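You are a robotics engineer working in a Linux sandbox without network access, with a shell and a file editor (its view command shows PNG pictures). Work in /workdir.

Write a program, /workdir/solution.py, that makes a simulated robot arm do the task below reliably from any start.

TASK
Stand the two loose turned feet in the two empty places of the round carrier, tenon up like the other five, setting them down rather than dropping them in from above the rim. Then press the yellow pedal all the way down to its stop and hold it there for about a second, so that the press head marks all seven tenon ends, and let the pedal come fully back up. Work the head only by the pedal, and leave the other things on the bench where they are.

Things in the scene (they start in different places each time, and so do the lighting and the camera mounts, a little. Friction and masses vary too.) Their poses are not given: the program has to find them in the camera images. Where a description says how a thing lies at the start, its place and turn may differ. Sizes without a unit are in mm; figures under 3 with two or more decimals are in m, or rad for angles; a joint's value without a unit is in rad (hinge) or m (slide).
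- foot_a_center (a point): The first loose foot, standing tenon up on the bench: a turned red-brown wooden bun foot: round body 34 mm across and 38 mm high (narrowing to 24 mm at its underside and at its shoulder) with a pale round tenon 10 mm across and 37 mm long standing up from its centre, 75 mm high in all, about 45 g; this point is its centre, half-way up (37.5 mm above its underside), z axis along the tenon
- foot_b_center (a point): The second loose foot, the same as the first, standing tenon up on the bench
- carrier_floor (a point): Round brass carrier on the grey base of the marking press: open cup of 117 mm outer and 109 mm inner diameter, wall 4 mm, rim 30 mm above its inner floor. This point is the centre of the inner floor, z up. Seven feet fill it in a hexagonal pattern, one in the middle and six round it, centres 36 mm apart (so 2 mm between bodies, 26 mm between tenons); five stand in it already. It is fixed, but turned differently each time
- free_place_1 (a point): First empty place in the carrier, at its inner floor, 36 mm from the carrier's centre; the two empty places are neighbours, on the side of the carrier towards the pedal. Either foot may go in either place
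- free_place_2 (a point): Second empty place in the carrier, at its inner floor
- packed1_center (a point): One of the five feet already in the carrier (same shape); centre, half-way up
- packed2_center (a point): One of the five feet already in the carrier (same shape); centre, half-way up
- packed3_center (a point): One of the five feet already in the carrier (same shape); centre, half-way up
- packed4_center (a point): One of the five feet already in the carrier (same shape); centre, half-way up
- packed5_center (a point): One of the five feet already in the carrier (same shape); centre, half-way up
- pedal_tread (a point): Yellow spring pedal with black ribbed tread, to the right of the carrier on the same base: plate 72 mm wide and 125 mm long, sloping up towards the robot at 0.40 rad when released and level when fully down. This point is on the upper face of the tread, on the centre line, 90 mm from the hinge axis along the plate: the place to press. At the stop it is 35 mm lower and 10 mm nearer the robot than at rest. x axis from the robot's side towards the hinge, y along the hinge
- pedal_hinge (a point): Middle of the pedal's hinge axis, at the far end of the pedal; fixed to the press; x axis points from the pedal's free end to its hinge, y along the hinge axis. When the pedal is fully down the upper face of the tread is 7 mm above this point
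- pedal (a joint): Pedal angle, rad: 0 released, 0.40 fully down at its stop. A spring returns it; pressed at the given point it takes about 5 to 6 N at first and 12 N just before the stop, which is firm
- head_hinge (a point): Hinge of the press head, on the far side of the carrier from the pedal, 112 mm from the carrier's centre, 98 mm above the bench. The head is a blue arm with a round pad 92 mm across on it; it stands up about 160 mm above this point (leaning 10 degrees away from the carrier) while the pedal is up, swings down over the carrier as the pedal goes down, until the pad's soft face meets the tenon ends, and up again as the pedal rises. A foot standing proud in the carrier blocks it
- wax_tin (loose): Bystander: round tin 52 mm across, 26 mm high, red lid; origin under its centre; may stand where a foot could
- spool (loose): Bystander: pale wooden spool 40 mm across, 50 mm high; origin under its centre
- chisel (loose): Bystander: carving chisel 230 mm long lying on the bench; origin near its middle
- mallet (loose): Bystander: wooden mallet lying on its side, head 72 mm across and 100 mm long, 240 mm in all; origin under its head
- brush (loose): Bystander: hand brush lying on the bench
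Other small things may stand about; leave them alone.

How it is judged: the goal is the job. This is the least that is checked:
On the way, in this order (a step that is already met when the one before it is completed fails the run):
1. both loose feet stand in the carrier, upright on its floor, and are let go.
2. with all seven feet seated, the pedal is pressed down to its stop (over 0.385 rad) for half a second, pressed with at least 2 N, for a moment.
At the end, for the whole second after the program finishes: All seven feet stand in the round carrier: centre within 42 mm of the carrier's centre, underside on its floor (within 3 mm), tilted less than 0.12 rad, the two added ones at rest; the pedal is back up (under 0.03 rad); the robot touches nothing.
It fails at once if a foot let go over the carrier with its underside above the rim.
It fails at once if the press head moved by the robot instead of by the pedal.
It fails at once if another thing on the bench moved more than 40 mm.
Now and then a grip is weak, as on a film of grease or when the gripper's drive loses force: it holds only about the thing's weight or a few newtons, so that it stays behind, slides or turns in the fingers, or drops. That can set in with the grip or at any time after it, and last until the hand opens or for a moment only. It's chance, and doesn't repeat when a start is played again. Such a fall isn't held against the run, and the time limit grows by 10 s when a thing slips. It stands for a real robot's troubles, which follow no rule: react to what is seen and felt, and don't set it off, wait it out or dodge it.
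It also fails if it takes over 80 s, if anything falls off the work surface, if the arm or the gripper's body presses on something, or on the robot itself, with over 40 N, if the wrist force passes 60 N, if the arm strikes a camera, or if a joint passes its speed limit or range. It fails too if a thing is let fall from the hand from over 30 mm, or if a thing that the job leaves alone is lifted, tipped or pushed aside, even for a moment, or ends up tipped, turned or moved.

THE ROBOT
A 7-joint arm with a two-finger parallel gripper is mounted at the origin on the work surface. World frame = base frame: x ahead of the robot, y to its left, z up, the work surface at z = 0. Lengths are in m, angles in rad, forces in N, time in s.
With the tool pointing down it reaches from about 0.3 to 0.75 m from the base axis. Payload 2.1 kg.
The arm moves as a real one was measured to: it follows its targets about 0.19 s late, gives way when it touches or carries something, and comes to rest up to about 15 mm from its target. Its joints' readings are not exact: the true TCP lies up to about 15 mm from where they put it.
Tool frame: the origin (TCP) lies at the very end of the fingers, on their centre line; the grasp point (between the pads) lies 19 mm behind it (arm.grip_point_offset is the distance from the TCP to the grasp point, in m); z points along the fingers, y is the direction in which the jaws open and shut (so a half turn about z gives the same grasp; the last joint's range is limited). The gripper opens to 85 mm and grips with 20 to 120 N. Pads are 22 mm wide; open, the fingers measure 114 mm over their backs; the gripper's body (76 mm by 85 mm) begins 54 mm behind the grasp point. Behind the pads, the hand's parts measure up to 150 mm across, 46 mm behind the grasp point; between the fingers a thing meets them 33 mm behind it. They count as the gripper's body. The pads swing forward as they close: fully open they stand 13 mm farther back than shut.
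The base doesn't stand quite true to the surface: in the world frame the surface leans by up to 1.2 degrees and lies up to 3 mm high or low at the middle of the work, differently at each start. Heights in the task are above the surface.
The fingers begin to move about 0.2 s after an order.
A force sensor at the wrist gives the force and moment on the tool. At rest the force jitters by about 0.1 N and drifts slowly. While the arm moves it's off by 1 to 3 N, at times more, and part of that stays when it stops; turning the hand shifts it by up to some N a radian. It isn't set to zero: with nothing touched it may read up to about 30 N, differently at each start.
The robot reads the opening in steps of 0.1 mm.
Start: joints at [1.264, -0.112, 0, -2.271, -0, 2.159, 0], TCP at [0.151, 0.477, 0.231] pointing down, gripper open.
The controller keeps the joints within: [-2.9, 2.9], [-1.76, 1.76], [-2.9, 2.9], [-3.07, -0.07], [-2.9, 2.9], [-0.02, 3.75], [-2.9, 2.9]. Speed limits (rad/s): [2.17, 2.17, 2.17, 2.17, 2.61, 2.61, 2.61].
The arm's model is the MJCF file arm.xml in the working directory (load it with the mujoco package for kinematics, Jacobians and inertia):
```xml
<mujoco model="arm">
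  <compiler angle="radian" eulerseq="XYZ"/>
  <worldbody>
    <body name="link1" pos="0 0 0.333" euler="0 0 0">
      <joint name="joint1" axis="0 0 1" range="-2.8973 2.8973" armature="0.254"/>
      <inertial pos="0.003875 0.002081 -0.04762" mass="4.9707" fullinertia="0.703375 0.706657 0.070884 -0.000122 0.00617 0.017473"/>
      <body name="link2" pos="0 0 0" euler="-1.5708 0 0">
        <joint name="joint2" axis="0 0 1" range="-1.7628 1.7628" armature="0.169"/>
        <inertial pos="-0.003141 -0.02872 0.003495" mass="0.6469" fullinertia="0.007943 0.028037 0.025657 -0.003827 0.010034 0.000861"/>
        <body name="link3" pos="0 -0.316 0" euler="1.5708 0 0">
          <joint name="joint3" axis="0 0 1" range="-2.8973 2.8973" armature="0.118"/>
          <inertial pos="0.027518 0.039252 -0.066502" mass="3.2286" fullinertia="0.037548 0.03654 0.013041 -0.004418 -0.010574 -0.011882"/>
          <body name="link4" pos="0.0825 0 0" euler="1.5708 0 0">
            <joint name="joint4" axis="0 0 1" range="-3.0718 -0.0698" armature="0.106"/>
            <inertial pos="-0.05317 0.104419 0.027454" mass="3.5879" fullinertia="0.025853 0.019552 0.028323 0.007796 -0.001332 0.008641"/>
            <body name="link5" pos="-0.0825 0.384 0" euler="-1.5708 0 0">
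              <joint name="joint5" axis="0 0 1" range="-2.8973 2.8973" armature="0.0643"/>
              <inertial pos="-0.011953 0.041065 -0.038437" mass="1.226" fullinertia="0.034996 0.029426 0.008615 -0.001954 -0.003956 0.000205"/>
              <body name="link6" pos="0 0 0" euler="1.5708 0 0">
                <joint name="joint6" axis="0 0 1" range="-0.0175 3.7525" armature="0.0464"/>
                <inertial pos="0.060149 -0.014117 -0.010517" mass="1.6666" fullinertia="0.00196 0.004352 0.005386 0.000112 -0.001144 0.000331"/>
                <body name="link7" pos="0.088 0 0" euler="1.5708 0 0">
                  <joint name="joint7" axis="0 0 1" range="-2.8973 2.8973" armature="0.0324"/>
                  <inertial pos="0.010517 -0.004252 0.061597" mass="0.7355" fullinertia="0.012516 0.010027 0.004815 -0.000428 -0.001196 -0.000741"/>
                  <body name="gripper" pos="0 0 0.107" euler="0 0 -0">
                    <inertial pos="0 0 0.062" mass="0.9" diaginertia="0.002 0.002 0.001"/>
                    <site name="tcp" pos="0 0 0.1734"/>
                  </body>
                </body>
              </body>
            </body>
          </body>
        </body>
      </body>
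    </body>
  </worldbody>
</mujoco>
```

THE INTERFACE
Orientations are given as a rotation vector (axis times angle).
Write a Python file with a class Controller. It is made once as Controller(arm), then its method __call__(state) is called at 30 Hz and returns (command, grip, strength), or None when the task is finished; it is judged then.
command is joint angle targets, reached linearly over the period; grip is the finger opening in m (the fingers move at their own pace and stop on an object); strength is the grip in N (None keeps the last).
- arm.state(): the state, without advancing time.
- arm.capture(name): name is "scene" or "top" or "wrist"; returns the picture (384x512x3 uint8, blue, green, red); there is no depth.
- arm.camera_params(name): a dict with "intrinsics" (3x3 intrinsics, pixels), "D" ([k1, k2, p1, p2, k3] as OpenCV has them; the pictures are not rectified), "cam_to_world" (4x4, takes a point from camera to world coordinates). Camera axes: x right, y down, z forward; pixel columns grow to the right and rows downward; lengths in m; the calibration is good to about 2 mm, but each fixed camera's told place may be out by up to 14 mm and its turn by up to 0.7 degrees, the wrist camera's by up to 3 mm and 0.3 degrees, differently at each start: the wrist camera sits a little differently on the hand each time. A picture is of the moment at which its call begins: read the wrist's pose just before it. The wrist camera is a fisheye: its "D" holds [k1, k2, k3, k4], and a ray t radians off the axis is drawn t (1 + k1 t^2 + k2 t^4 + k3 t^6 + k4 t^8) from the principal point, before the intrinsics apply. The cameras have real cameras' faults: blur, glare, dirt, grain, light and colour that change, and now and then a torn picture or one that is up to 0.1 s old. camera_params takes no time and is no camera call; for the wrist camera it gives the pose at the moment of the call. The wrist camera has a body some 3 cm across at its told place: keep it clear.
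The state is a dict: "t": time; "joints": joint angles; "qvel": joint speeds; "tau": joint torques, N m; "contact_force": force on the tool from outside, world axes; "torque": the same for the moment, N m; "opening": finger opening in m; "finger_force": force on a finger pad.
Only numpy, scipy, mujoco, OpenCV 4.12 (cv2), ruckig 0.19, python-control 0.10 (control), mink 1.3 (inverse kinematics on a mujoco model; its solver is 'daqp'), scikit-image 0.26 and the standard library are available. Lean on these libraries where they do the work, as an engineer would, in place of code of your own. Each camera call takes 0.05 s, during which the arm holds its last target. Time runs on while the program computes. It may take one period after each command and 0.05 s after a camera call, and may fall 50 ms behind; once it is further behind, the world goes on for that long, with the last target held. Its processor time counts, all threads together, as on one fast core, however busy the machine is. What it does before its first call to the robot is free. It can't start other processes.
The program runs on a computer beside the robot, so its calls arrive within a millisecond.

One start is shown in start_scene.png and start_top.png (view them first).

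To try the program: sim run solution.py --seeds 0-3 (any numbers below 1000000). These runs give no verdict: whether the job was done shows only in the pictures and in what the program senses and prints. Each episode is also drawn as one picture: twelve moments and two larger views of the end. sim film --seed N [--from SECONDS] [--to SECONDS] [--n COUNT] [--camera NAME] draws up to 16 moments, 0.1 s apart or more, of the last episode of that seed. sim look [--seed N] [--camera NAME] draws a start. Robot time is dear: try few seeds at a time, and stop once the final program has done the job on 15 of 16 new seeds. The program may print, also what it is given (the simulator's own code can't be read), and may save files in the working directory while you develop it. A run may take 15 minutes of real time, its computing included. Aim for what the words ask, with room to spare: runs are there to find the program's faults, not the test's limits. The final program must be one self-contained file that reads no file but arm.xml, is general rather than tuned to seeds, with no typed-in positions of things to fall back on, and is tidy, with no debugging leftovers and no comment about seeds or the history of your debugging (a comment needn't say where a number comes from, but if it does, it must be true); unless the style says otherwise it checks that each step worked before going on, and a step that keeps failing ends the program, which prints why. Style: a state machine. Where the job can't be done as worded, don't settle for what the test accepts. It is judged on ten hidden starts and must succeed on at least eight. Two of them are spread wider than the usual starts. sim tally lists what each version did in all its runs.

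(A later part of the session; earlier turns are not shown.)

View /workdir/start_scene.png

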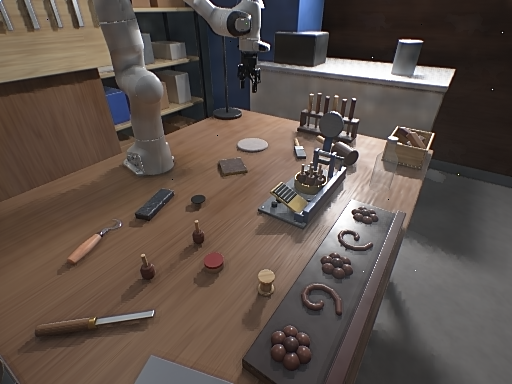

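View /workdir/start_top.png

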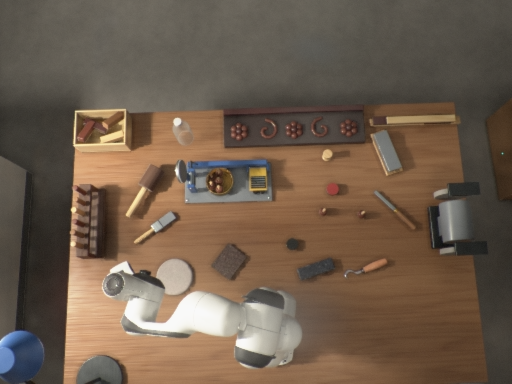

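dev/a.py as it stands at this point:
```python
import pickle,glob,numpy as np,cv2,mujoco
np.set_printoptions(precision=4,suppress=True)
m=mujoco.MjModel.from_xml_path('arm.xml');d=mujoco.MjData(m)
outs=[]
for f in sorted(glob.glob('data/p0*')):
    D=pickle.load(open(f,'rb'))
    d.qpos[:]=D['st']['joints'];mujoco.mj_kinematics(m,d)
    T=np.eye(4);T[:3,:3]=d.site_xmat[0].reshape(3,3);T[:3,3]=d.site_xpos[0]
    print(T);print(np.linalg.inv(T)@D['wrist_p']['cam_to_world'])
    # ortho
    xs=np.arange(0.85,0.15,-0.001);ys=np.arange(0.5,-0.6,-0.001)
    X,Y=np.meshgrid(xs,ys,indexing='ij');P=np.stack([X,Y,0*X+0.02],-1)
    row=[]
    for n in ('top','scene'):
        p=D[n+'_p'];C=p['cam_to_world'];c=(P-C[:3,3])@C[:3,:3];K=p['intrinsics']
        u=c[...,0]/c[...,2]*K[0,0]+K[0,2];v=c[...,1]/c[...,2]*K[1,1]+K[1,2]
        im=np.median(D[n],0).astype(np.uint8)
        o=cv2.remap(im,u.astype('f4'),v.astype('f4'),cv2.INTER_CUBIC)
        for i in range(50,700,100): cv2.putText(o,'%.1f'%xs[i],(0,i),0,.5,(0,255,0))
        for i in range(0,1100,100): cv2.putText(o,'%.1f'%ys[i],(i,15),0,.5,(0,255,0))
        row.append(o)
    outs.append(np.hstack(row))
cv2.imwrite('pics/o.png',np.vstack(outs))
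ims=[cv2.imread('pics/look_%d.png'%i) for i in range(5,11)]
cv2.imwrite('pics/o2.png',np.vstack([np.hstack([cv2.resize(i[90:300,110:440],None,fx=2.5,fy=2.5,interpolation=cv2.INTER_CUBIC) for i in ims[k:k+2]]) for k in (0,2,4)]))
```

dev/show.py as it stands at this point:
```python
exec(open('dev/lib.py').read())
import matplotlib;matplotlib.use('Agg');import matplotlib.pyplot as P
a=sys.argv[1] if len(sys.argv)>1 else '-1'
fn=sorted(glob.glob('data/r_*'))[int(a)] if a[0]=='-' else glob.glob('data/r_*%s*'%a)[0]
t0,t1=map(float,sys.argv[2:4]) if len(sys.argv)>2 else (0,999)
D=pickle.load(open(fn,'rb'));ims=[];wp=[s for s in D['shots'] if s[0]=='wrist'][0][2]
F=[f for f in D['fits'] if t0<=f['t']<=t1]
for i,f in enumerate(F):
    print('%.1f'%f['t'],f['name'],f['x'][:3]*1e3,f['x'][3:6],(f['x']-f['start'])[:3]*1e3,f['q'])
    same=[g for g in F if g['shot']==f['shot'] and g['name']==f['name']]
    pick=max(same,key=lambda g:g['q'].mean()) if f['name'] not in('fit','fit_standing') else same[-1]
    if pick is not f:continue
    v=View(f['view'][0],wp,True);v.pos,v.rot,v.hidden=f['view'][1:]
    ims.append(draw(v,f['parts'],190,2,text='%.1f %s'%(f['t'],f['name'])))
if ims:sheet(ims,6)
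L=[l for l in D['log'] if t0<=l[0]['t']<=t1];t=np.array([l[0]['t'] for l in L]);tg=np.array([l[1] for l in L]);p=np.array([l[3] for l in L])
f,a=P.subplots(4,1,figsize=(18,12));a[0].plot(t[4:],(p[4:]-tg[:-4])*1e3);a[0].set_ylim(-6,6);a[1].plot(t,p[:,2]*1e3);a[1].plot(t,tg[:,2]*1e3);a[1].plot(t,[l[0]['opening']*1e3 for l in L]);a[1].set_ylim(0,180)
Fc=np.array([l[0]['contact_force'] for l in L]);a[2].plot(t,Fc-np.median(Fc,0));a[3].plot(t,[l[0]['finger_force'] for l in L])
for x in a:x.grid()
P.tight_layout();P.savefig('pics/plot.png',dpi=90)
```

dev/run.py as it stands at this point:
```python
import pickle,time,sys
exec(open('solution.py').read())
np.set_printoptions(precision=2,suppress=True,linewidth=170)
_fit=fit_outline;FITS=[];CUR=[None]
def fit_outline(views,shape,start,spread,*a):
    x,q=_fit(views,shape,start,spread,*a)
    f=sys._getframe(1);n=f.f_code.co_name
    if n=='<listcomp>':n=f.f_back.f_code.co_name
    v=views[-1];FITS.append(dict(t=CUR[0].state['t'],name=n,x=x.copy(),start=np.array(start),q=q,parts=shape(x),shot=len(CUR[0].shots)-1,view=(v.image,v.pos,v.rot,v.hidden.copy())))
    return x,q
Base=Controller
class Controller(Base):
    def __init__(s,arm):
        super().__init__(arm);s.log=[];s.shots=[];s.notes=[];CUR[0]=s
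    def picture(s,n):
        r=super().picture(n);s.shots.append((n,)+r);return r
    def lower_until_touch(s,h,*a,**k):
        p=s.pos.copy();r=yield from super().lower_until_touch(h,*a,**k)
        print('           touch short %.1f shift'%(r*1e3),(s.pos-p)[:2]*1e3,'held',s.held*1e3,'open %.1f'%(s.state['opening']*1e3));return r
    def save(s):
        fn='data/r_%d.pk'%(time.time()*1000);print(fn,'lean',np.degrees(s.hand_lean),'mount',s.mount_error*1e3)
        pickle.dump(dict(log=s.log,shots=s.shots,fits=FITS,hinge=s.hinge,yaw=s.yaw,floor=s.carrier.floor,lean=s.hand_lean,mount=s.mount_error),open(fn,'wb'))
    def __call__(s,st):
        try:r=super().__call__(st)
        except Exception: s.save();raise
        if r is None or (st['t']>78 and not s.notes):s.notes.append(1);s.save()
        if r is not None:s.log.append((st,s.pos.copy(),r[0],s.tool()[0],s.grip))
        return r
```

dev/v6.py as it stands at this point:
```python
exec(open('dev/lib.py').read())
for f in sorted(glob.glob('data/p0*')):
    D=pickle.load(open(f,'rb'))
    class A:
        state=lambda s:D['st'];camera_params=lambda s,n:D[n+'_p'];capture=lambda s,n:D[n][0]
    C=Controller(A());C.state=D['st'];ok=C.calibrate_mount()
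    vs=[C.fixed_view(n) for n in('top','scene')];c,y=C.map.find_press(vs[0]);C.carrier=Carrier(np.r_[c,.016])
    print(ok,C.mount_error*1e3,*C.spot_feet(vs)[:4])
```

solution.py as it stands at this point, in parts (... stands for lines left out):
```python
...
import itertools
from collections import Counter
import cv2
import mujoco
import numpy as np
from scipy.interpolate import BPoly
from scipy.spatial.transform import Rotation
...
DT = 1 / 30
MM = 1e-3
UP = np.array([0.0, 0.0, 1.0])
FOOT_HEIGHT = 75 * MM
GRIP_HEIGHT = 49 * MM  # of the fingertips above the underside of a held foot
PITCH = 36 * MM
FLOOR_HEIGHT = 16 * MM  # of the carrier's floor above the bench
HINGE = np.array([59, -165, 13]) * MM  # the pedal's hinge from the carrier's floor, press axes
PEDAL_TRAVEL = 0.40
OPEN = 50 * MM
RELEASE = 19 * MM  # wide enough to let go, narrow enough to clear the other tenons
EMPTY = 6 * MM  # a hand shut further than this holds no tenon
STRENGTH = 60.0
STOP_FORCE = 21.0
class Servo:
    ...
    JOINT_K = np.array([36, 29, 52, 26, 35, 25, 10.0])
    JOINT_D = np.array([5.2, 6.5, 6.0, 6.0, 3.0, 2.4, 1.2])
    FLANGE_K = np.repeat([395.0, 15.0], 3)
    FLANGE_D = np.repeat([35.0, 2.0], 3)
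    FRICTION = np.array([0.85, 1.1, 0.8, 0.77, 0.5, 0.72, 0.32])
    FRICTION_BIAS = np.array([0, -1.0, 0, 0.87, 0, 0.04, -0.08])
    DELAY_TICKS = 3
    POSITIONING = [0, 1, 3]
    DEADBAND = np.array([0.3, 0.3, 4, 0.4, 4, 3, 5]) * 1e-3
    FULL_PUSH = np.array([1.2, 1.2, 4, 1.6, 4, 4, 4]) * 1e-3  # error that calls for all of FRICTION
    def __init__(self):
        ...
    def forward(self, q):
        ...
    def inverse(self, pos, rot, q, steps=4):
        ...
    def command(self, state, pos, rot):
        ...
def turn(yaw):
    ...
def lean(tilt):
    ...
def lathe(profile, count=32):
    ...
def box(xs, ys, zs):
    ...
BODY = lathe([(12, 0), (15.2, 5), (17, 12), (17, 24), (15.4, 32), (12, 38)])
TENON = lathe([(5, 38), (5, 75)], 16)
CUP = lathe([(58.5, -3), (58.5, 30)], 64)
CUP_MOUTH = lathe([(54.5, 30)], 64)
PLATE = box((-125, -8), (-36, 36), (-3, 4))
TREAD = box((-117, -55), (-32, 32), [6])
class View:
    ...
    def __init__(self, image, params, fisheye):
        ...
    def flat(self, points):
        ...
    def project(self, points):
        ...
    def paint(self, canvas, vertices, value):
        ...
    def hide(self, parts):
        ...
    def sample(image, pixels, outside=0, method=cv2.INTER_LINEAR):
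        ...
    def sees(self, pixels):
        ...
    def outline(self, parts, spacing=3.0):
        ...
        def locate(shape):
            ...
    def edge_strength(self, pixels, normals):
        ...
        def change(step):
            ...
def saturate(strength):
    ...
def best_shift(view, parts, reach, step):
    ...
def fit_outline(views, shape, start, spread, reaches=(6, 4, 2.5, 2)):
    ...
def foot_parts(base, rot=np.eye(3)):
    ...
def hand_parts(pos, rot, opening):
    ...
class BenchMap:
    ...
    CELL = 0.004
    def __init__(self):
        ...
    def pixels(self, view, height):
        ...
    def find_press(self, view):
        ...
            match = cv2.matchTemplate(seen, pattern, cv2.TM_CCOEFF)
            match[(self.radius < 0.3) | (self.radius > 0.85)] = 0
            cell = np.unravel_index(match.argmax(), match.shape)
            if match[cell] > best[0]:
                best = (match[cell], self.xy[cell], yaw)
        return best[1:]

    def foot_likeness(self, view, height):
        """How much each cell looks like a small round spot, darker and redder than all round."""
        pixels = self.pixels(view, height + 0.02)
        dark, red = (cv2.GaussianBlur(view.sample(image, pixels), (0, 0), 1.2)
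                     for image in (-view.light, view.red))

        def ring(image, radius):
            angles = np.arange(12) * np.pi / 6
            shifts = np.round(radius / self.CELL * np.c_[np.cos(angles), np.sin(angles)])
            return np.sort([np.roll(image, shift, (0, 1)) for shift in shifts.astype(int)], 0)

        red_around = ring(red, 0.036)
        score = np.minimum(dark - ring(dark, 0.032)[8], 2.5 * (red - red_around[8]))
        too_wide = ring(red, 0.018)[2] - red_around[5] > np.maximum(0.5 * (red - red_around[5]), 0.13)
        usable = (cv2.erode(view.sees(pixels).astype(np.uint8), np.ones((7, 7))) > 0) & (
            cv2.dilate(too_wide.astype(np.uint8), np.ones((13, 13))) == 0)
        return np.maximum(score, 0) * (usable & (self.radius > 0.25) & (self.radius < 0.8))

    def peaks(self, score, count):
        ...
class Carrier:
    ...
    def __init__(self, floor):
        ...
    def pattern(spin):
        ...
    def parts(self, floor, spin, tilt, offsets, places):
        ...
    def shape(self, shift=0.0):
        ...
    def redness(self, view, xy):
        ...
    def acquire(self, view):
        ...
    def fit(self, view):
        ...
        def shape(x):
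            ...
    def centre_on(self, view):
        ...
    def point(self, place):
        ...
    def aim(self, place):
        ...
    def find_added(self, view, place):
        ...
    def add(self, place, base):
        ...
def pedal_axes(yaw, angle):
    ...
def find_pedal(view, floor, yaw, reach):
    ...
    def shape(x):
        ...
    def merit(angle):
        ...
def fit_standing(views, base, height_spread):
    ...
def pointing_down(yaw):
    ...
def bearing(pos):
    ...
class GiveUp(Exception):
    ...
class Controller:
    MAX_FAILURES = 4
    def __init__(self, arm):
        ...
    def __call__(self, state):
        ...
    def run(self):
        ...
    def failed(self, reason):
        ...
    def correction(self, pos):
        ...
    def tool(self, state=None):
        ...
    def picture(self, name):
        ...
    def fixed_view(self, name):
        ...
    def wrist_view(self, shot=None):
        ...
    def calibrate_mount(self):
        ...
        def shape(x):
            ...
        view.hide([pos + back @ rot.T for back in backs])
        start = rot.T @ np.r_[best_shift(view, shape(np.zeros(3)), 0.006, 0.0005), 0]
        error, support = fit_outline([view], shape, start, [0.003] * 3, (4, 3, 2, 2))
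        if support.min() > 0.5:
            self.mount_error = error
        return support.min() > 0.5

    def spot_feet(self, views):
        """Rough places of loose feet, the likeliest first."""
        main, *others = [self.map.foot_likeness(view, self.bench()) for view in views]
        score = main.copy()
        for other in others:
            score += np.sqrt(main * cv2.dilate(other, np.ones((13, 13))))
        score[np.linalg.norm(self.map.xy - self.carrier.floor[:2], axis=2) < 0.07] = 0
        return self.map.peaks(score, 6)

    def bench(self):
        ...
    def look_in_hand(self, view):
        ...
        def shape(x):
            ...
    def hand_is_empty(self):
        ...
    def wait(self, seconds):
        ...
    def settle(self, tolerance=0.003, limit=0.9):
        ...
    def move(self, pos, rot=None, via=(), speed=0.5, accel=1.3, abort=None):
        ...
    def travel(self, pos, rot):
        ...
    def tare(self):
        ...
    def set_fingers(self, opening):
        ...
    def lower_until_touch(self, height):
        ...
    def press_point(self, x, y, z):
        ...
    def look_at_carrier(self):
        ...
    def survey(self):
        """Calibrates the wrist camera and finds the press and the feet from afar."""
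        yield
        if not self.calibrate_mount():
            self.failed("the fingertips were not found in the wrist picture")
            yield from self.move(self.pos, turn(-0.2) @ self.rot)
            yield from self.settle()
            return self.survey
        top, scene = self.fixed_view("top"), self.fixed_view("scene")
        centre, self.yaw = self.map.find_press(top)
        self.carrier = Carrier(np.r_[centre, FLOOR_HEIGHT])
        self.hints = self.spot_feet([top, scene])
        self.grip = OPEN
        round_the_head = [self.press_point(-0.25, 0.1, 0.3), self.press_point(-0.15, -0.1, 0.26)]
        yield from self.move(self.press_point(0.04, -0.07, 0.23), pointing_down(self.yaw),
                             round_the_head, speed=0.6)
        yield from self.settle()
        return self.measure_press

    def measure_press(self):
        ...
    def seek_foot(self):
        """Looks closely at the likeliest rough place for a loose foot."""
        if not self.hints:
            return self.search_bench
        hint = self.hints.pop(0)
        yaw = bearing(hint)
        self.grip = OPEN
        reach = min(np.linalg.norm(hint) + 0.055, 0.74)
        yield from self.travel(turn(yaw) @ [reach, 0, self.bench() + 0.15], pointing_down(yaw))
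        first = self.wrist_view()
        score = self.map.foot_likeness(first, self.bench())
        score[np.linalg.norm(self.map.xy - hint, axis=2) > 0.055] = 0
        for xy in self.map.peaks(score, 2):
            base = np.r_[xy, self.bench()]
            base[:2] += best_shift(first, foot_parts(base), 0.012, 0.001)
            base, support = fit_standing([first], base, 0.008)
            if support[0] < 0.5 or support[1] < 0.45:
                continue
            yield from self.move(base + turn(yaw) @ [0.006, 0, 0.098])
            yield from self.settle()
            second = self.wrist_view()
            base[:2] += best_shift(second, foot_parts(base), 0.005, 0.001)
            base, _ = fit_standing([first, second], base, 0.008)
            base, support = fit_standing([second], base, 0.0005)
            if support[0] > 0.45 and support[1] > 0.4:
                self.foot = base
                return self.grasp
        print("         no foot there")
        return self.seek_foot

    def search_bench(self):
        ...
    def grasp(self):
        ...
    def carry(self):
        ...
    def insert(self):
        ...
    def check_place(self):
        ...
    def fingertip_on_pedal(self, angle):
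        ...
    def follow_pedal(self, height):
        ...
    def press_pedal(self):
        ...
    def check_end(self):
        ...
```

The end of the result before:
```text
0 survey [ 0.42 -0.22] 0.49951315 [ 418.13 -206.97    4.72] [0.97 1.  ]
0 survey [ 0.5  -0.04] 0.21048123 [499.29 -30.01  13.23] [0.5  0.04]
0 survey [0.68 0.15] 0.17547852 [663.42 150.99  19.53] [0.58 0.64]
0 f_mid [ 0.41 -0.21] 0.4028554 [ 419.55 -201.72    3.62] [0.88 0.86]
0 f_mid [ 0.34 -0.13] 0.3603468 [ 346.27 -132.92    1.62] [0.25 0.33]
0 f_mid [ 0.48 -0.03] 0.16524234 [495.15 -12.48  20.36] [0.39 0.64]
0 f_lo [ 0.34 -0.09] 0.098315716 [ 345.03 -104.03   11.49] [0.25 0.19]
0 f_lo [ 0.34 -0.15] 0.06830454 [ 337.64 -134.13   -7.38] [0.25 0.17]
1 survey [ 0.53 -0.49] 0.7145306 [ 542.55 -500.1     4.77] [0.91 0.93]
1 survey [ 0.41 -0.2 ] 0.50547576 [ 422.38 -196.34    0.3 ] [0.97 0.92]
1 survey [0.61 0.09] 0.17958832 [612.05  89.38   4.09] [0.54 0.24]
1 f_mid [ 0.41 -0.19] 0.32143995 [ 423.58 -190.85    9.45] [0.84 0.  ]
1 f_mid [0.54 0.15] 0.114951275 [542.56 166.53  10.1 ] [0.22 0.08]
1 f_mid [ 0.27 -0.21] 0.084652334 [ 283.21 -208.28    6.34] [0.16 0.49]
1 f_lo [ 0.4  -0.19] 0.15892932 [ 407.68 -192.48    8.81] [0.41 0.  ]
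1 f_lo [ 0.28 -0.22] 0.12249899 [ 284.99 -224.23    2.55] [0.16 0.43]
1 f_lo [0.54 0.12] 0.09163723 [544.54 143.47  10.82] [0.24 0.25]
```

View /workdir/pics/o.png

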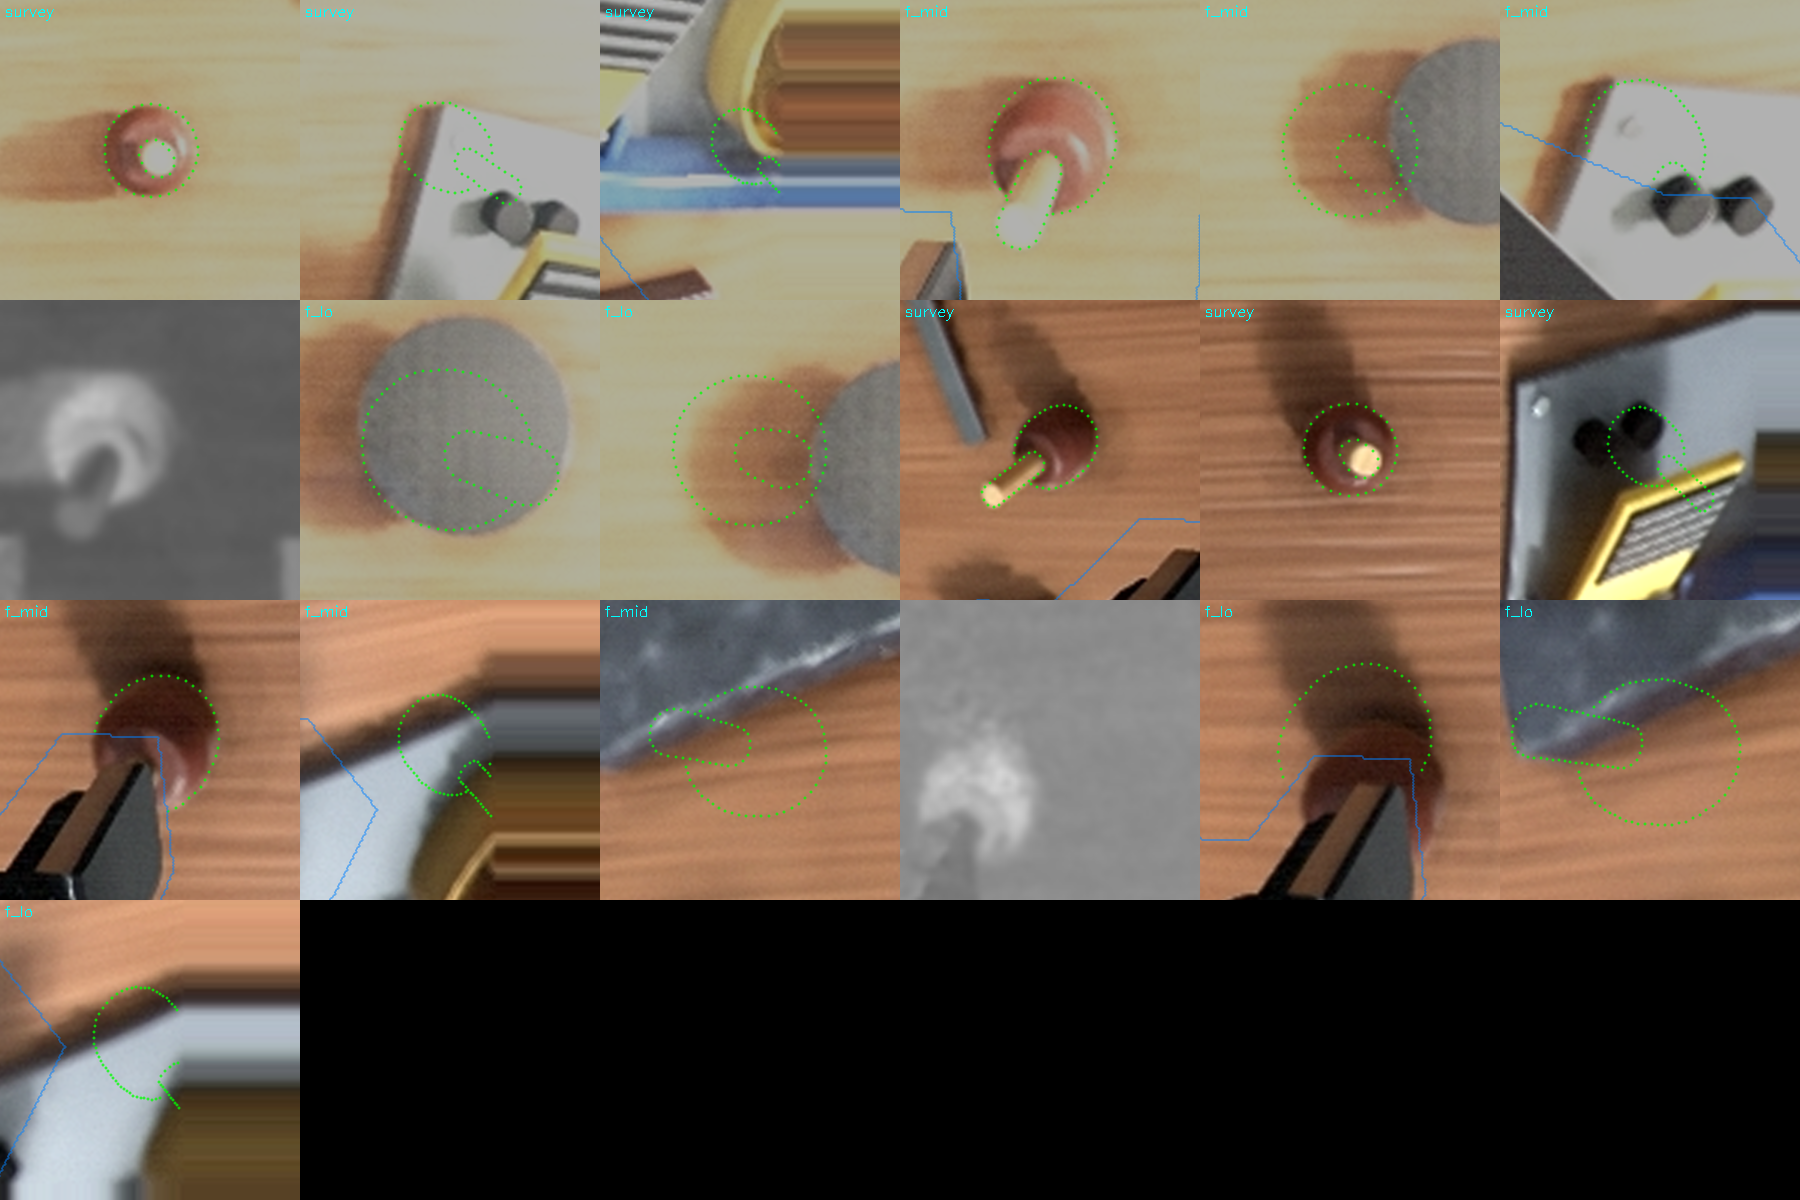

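```bash
cd /workdir; cat > dev/ed.py <<'E'
class Ed:
    def __init__(s,fn='solution.py'):s.fn=fn;s.s=open(fn).read()
    def rep(s,a,b):
        assert s.s.count(a)==1,(s.s.count(a),a);s.s=s.s.replace(a,b)
    def span(s,a,b,new):
        assert s.s.count(a)==1,(s.s.count(a),a);i=s.s.index(a);j=s.s.index(b,i+1) if b else len(s.s);s.s=s.s[:i]+new+s.s[j:]
    def save(s):open(s.fn,'w').write(s.s)
E
python - <<'E'
exec(open('dev/ed.py').read());e=Ed()
e.span("    def foot_likeness","    def peaks",'''    def lay(self, view, image, bench):
        """The image on the grid, at the height of a foot's waist."""
        return cv2.GaussianBlur(view.sample(image, self.pixels(view, bench + 0.02)), (0, 0), 1.3)

    def ring(self, laid, radius):
        """For each cell, twelve values from a circle round it, in rising order."""
        angles = np.arange(12) * np.pi / 6
        shifts = np.round(radius / self.CELL * np.c_[np.cos(angles), np.sin(angles)]).astype(int)
        return np.sort([np.roll(laid, shift, (0, 1)) for shift in shifts], 0)

    def foot_likeness(self, view, bench):
        """How much each cell looks like a small spot, darker and redder than all round it."""
        dark, red = self.lay(view, -view.light, bench), self.lay(view, view.red, bench)
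        score = np.minimum(dark - self.ring(dark, 0.032)[8], 2.5 * (red - self.ring(red, 0.036)[8]))
        seen = view.sees(self.pixels(view, bench + 0.02)).astype(np.uint8)
        usable = (cv2.erode(seen, np.ones((7, 7))) > 0) & (self.radius > 0.25) & (self.radius < 0.8)
        return np.maximum(score, 0) * usable

    def on_red_lid(self, view, bench):
        """Cells on or beside a red thing that is too wide to be a foot."""
        red = self.lay(view, view.red, bench)
        wide = self.ring(red, 0.018)[2] - self.ring(red, 0.04)[5] > 0.14
        return cv2.dilate(wide.astype(np.uint8), np.ones((13, 13))) > 0

''')
e.span("    def spot_feet","    def bench",'''    def spot_feet(self):
        """Rough places of loose feet, the likeliest first. The head's side is out of bounds."""
        top, scene = self.fixed_view("top"), self.fixed_view("scene")
        above, aslant = (self.map.foot_likeness(view, self.bench()) for view in (top, scene))
        score = above + np.sqrt(above * cv2.dilate(aslant, np.ones((13, 13))))
        score[self.map.on_red_lid(top, self.bench())] = 0
        x, y = np.moveaxis((self.map.xy - self.carrier.floor[:2]) @ turn(self.yaw)[:2, :2], -1, 0)
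        score[(x > -0.1) & (y > -0.24)] *= 0.3
        score[(y > 0) | (np.hypot(x, y) < 0.07)] = 0
        return self.map.peaks(score, 5)

''')
e.rep('''        top, scene = self.fixed_view("top"), self.fixed_view("scene")
        centre, self.yaw = self.map.find_press(top)''','''        centre, self.yaw = self.map.find_press(self.fixed_view("top"))''')
e.rep("self.spot_feet([top, scene])","self.spot_feet()")
e.rep("peaks(score, 2)","peaks(score, 3)");e.rep("0.012, 0.001)\n            base, support","0.016, 0.001)\n            base, support")
e.rep("support[0] < 0.5 or support[1] < 0.45","support[0] < 0.65 or support[1] < 0.55")
e.save()
e=Ed('dev/run.py')
e.rep("s.notes=[];","s.n=0;s.fn='data/r_%d.pk'%(time.time()*1000);print(s.fn);")
e.span("    def save(s):",None,'''    def save(s):
        pickle.dump(dict(log=s.log,shots=s.shots,fits=FITS,hinge=s.hinge,yaw=s.yaw,floor=s.carrier and s.carrier.floor,lean=s.hand_lean,mount=s.mount_error),open(s.fn,'wb'))
    def __call__(s,st):
        try:r=super().__call__(st)
        except Exception: s.save();raise
        if r is None:print('lean',np.degrees(s.hand_lean),'mount',s.mount_error*1e3)
        if r is None or len(s.shots)>s.n:s.n=len(s.shots);s.save()
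        if r is not None:s.log.append((st,s.pos.copy(),r[0],s.tool()[0],s.grip))
        return r
''');e.save()
e=Ed('dev/v6.py');e.rep("C=Controller(A());","C=Controller(A());");e.rep("C.spot_feet(vs)","C.spot_feet()");e.rep("c,y=","c,C.yaw=");e.save()
E
python dev/v6.py; sim run dev/run.py --seeds 0; python dev/show.py
```

View /workdir/pics/o.png

View /workdir/pics/plot.png

```text
True [ 2.99 -2.36 -1.85] [ 0.48 -0.31] [ 0.4 -0.2] [ 0.32 -0.12] [ 0.21 -0.22]
True [ 2.71  0.59 -1.32] [ 0.38 -0.16] [ 0.5  -0.44] [ 0.24 -0.38] [ 0.74 -0.25]
True [ 3.63 -1.85 -0.38] [ 0.59 -0.2 ] [ 0.57 -0.35] [ 0.34 -0.7 ] [ 0.36 -0.08]
True [-1.07 -2.1   0.14] [ 0.54 -0.22] [ 0.36 -0.38] [ 0.22 -0.26] [0.6 0. ]
True [ 1.09 -1.45 -2.24] [ 0.5  -0.12] [ 0.44 -0.36] [ 0.8  -0.04] [0.58 0.06]
True [ 0.69 -1.38  1.14] [ 0.46 -0.52] [ 0.48 -0.29] [ 0.19 -0.37] [ 0.79 -0.13]
True [ 1.5  -2.32 -2.95] [ 0.32 -0.71] [ 0.46 -0.42] [ 0.58 -0.3 ] [ 0.33 -0.12]
True [ 1.56 -0.61 -1.38] [ 0.44 -0.32] [ 0.36 -0.34] [ 0.3 -0.7] [ 0.23 -0.12]
True [ 1.42 -2.6  -1.49] [ 0.36 -0.32] [ 0.48 -0.45] [ 0.34 -0.11] [ 0.22 -0.19]
True [ 2.1  -0.43 -1.29] [ 0.4  -0.32] [ 0.44 -0.54] [ 0.29 -0.72] [ 0.6  -0.06]
True [3.17 0.42 0.44] [ 0.59 -0.33] [ 0.51 -0.46] [ 0.25 -0.25] [ 0.29 -0.74]
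True [ 3.73 -2.25  0.12] [ 0.61 -0.29] [ 0.39 -0.38] [0.52 0.  ] [ 0.34 -0.61]
True [ 0.35 -1.16 -2.72] [ 0.54 -0.19] [ 0.46 -0.42] [ 0.3  -0.68] [0.28 0.24]
True [ 1.42 -2.9  -2.13] [ 0.41 -0.35] [ 0.58 -0.19] [ 0.62 -0.01] [ 0.37 -0.58]
True [ 2.74 -2.05 -1.37] [ 0.5  -0.11] [ 0.38 -0.33] [ 0.19 -0.18] [ 0.34 -0.63]
True [ 0.95  1.28 -2.79] [ 0.38 -0.45] [ 0.47 -0.31] [ 0.37 -0.6 ] [ 0.3  -0.66]
seed 0: ran (50.73 s, 0.59 s of it while the program computed)
  peaks (forces smoothed over 0.04 s; joint_speed as a share of its limit): {'wrist_N': 23.87, 'joint_speed': 0.56}
  printed:
    data/r_1799223179570.pk
      0.0 s  survey
      3.0 s  measure_press
      4.1 s  seek_foot
      7.1 s  grasp
      9.7 s  carry
     12.5 s  insert
               touch short 3.6 shift [-0.3  1.1] held [-0.05 -0.12 49.56] open 8.0
     15.7 s  check_place
     16.3 s  seek_foot
     19.6 s  grasp
     22.4 s  carry
     25.4 s  insert
               touch short -1.7 shift [0.77 0.68] held [ 0.13  0.22 49.4 ] open 8.2
     29.3 s  check_place
     30.0 s  press_pedal
             the pedal did not reach its stop
     35.7 s  press_pedal
             the pedal did not reach its stop
     40.4 s  press_pedal
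             the pedal did not reach its stop
     44.9 s  press_pedal
             the pedal did not reach its stop
    Giving up: the pedal did not reach its stop (4 times).
    lean [1.29 1.01 0.  ] mount [ 2.98 -2.36 -1.89]
seed 0 drawn, picture: /workdir/pics/film_20_0.png
1 run
0.0 calibrate_mount [ 2.98 -2.36 -1.89] [] [-0.53 -0.19 -1.88] [1. 1.]
3.0 acquire [621.8  186.87  13.41] [] [ 0.3  -0.63 -2.59] [0.81 0.58]
3.0 fit [620.39 186.39  18.61] [ 4.23 -0.05  0.  ] [-1.4  -0.48  5.2 ] [0.41 0.54 0.57 0.87 0.58 0.57 0.58 0.94 0.83 0.72 0.67 0.67]
3.0 fit [621.66 186.64  14.89] [ 4.24 -0.04  0.  ] [ 1.27  0.25 -3.72] [0.69 0.59 0.92 0.9  0.73 0.75 0.92 0.88 0.88 0.89 0.65 0.71]
4.1 fit [617.81 187.54  20.21] [ 4.25 -0.04 -0.  ] [-3.85  0.9   5.31] [0.69 0.53 0.79 0.76 0.64 0.47 0.68 0.62 0.88 0.88 0.46 0.64]
4.1 fit [617.91 187.2   19.41] [ 4.26 -0.02 -0.01] [ 0.11 -0.34 -0.8 ] [0.76 0.58 0.63 0.81 0.73 0.77 0.85 0.5  0.85 0.96 0.62 0.81]
4.1 fit [616.68 190.21  18.71] [ 4.25 -0.01 -0.02] [-1.24  3.01 -0.69] [0.66 0.46 0.65 0.97 0.86 0.9  0.83 0.94 0.94 0.95 0.67 0.73]
4.1 fit [617.16 191.25  15.07] [ 4.25 -0.   -0.02] [ 0.48  1.03 -3.64] [0.79 0.58 0.88 0.87 0.77 0.89 0.92 0.88 0.89 0.89 0.71 0.71]
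4.1 find_pedal [ 5.64 -7.73 -0.81] [-0.18] [ 9.64 -2.73 -0.81] [0.78 0.85]
6.2 fit_standing [ 414.6  -203.27   -3.46] [] [-0.4   0.73 -2.54] [0.84 0.6 ]
7.1 fit_standing [ 414.05 -200.93    2.66] [] [-1.55  1.34  6.12] [0.79 0.72]
7.1 fit_standing [ 414.2  -200.65    2.65] [] [ 0.15  0.28 -0.01] [0.82 0.74]
9.7 look_in_hand [ 0.81  0.24 49.08] [] [ 1.42  0.24 -0.67] [0.91]
9.7 look_in_hand [ 3.01  1.22 56.08] [] [ 3.62  1.22 -1.66] [0.89]
9.7 look_in_hand [ 4.91  1.84 62.37] [] [ 5.52  1.84 -3.38] [0.86]
9.7 look_in_hand [-1.15 -0.45 42.62] [] [-0.54 -0.45  0.87] [1.]
12.7 look_in_hand [-0.05 -0.12 49.56] [] [-0.85 -0.36  0.48] [0.72]
12.7 look_in_hand [ 1.55  0.24 56.39] [] [ 0.74 -0.   -0.68] [0.72]
12.7 look_in_hand [ 3.65  1.25 63.14] [] [ 2.84  1.   -1.94] [0.75]
12.7 look_in_hand [-2.01 -0.53 42.66] [] [-2.82 -0.78  1.58] [0.57]
12.7 centre_on [-1.25 -1.21  7.59] [] [-1.25 -1.21  7.59] [0.67 0.41 0.64 0.4  0.64 0.75 0.53 0.66 0.63 0.75 0.61 0.6 ]
16.3 fit [615.25 189.78  22.35] [ 4.28  0.01 -0.02] [-0.66 -0.25 -0.31] [0.71 0.64 0.68 0.66 0.67 0.83 0.77 0.43 0.61 0.67 0.74 0.58]
16.3 fit [615.  189.6  22.3] [ 4.27  0.01 -0.03] [-0.25 -0.18 -0.05] [0.82 0.61 0.7  0.95 0.74 0.87 0.69 0.96 0.86 0.93 0.61 0.75]
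16.3 find_added [634.88 161.37  24.24] [ 0.01 -0.03] [-0.73  1.28  2.98] [0.77 1.  ]
16.3 find_added [633.41 161.83  34.75] [-0.02 -0.02] [ 0.81  0.74 -1.52] [0.8 1. ]
16.3 find_added [632.08 162.39  44.87] [-0.04  0.  ] [ 4.48 -0.7  -6.39] [0.71 1.  ]
18.7 fit_standing [ 497.09 -322.33   -3.47] [] [ 0.09  1.67 -9.77] [0.81 0.9 ]
19.6 fit_standing [ 497.29 -321.1    -0.48] [] [-0.79  0.23  2.99] [0.76 0.83]
19.6 fit_standing [ 497.61 -320.98   -0.54] [] [ 0.32  0.12 -0.06] [0.83 0.88]
22.4 look_in_hand [ 0.84  0.87 49.33] [] [ 1.23  0.87 -0.41] [0.89]
22.4 look_in_hand [ 2.69  1.55 55.51] [] [ 3.08  1.55 -2.23] [0.94]
22.4 look_in_hand [ 4.66  2.06 61.93] [] [ 5.05  2.06 -3.81] [0.81]
22.4 look_in_hand [-1.28 -0.03 42.51] [] [-0.89 -0.03  0.77] [0.89]
25.6 look_in_hand [ 0.13  0.22 49.4 ] [] [-0.71 -0.65  0.07] [0.89]
25.6 look_in_hand [ 2.24  0.89 56.24] [] [ 1.4   0.03 -1.09] [0.76]
25.6 look_in_hand [ 4.36  1.37 63.44] [] [ 3.51  0.51 -1.89] [0.78]
25.6 look_in_hand [-1.67 -0.31 43.16] [] [-2.52 -1.17  1.83] [0.83]
25.6 centre_on [0.98 1.44 2.38] [] [0.98 1.44 2.38] [0.54 0.44 0.81 0.65 0.73 0.69 0.6  0.69 0.81 0.   0.93 0.77 0.97 0.  ]
30.0 fit [615.23 189.67  22.68] [ 4.28  0.01 -0.03] [-0.74 -1.36 -2.  ] [0.76 0.63 0.68 0.89 0.7  0.92 0.67 0.79 0.52 0.78 1.   0.7  0.74 0.56]
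30.0 fit [615.04 189.74  22.42] [ 4.28  0.01 -0.03] [-0.19  0.06 -0.26] [0.8  0.64 0.79 0.87 0.74 0.83 0.63 0.7  0.78 0.96 0.89 0.7  0.8  0.96]
30.0 find_added [597.66 160.03  26.7 ] [-0.   -0.03] [-0.16  0.91  5.03] [0.96 1.  ]
30.0 find_added [597.5  160.46  33.78] [-0.01 -0.01] [ 0.68  0.34 -2.89] [0.96 1.  ]
30.0 find_added [597.16 160.93  40.46] [-0.02 -0.  ] [  2.35  -1.19 -11.21] [0.84 1.  ]
```

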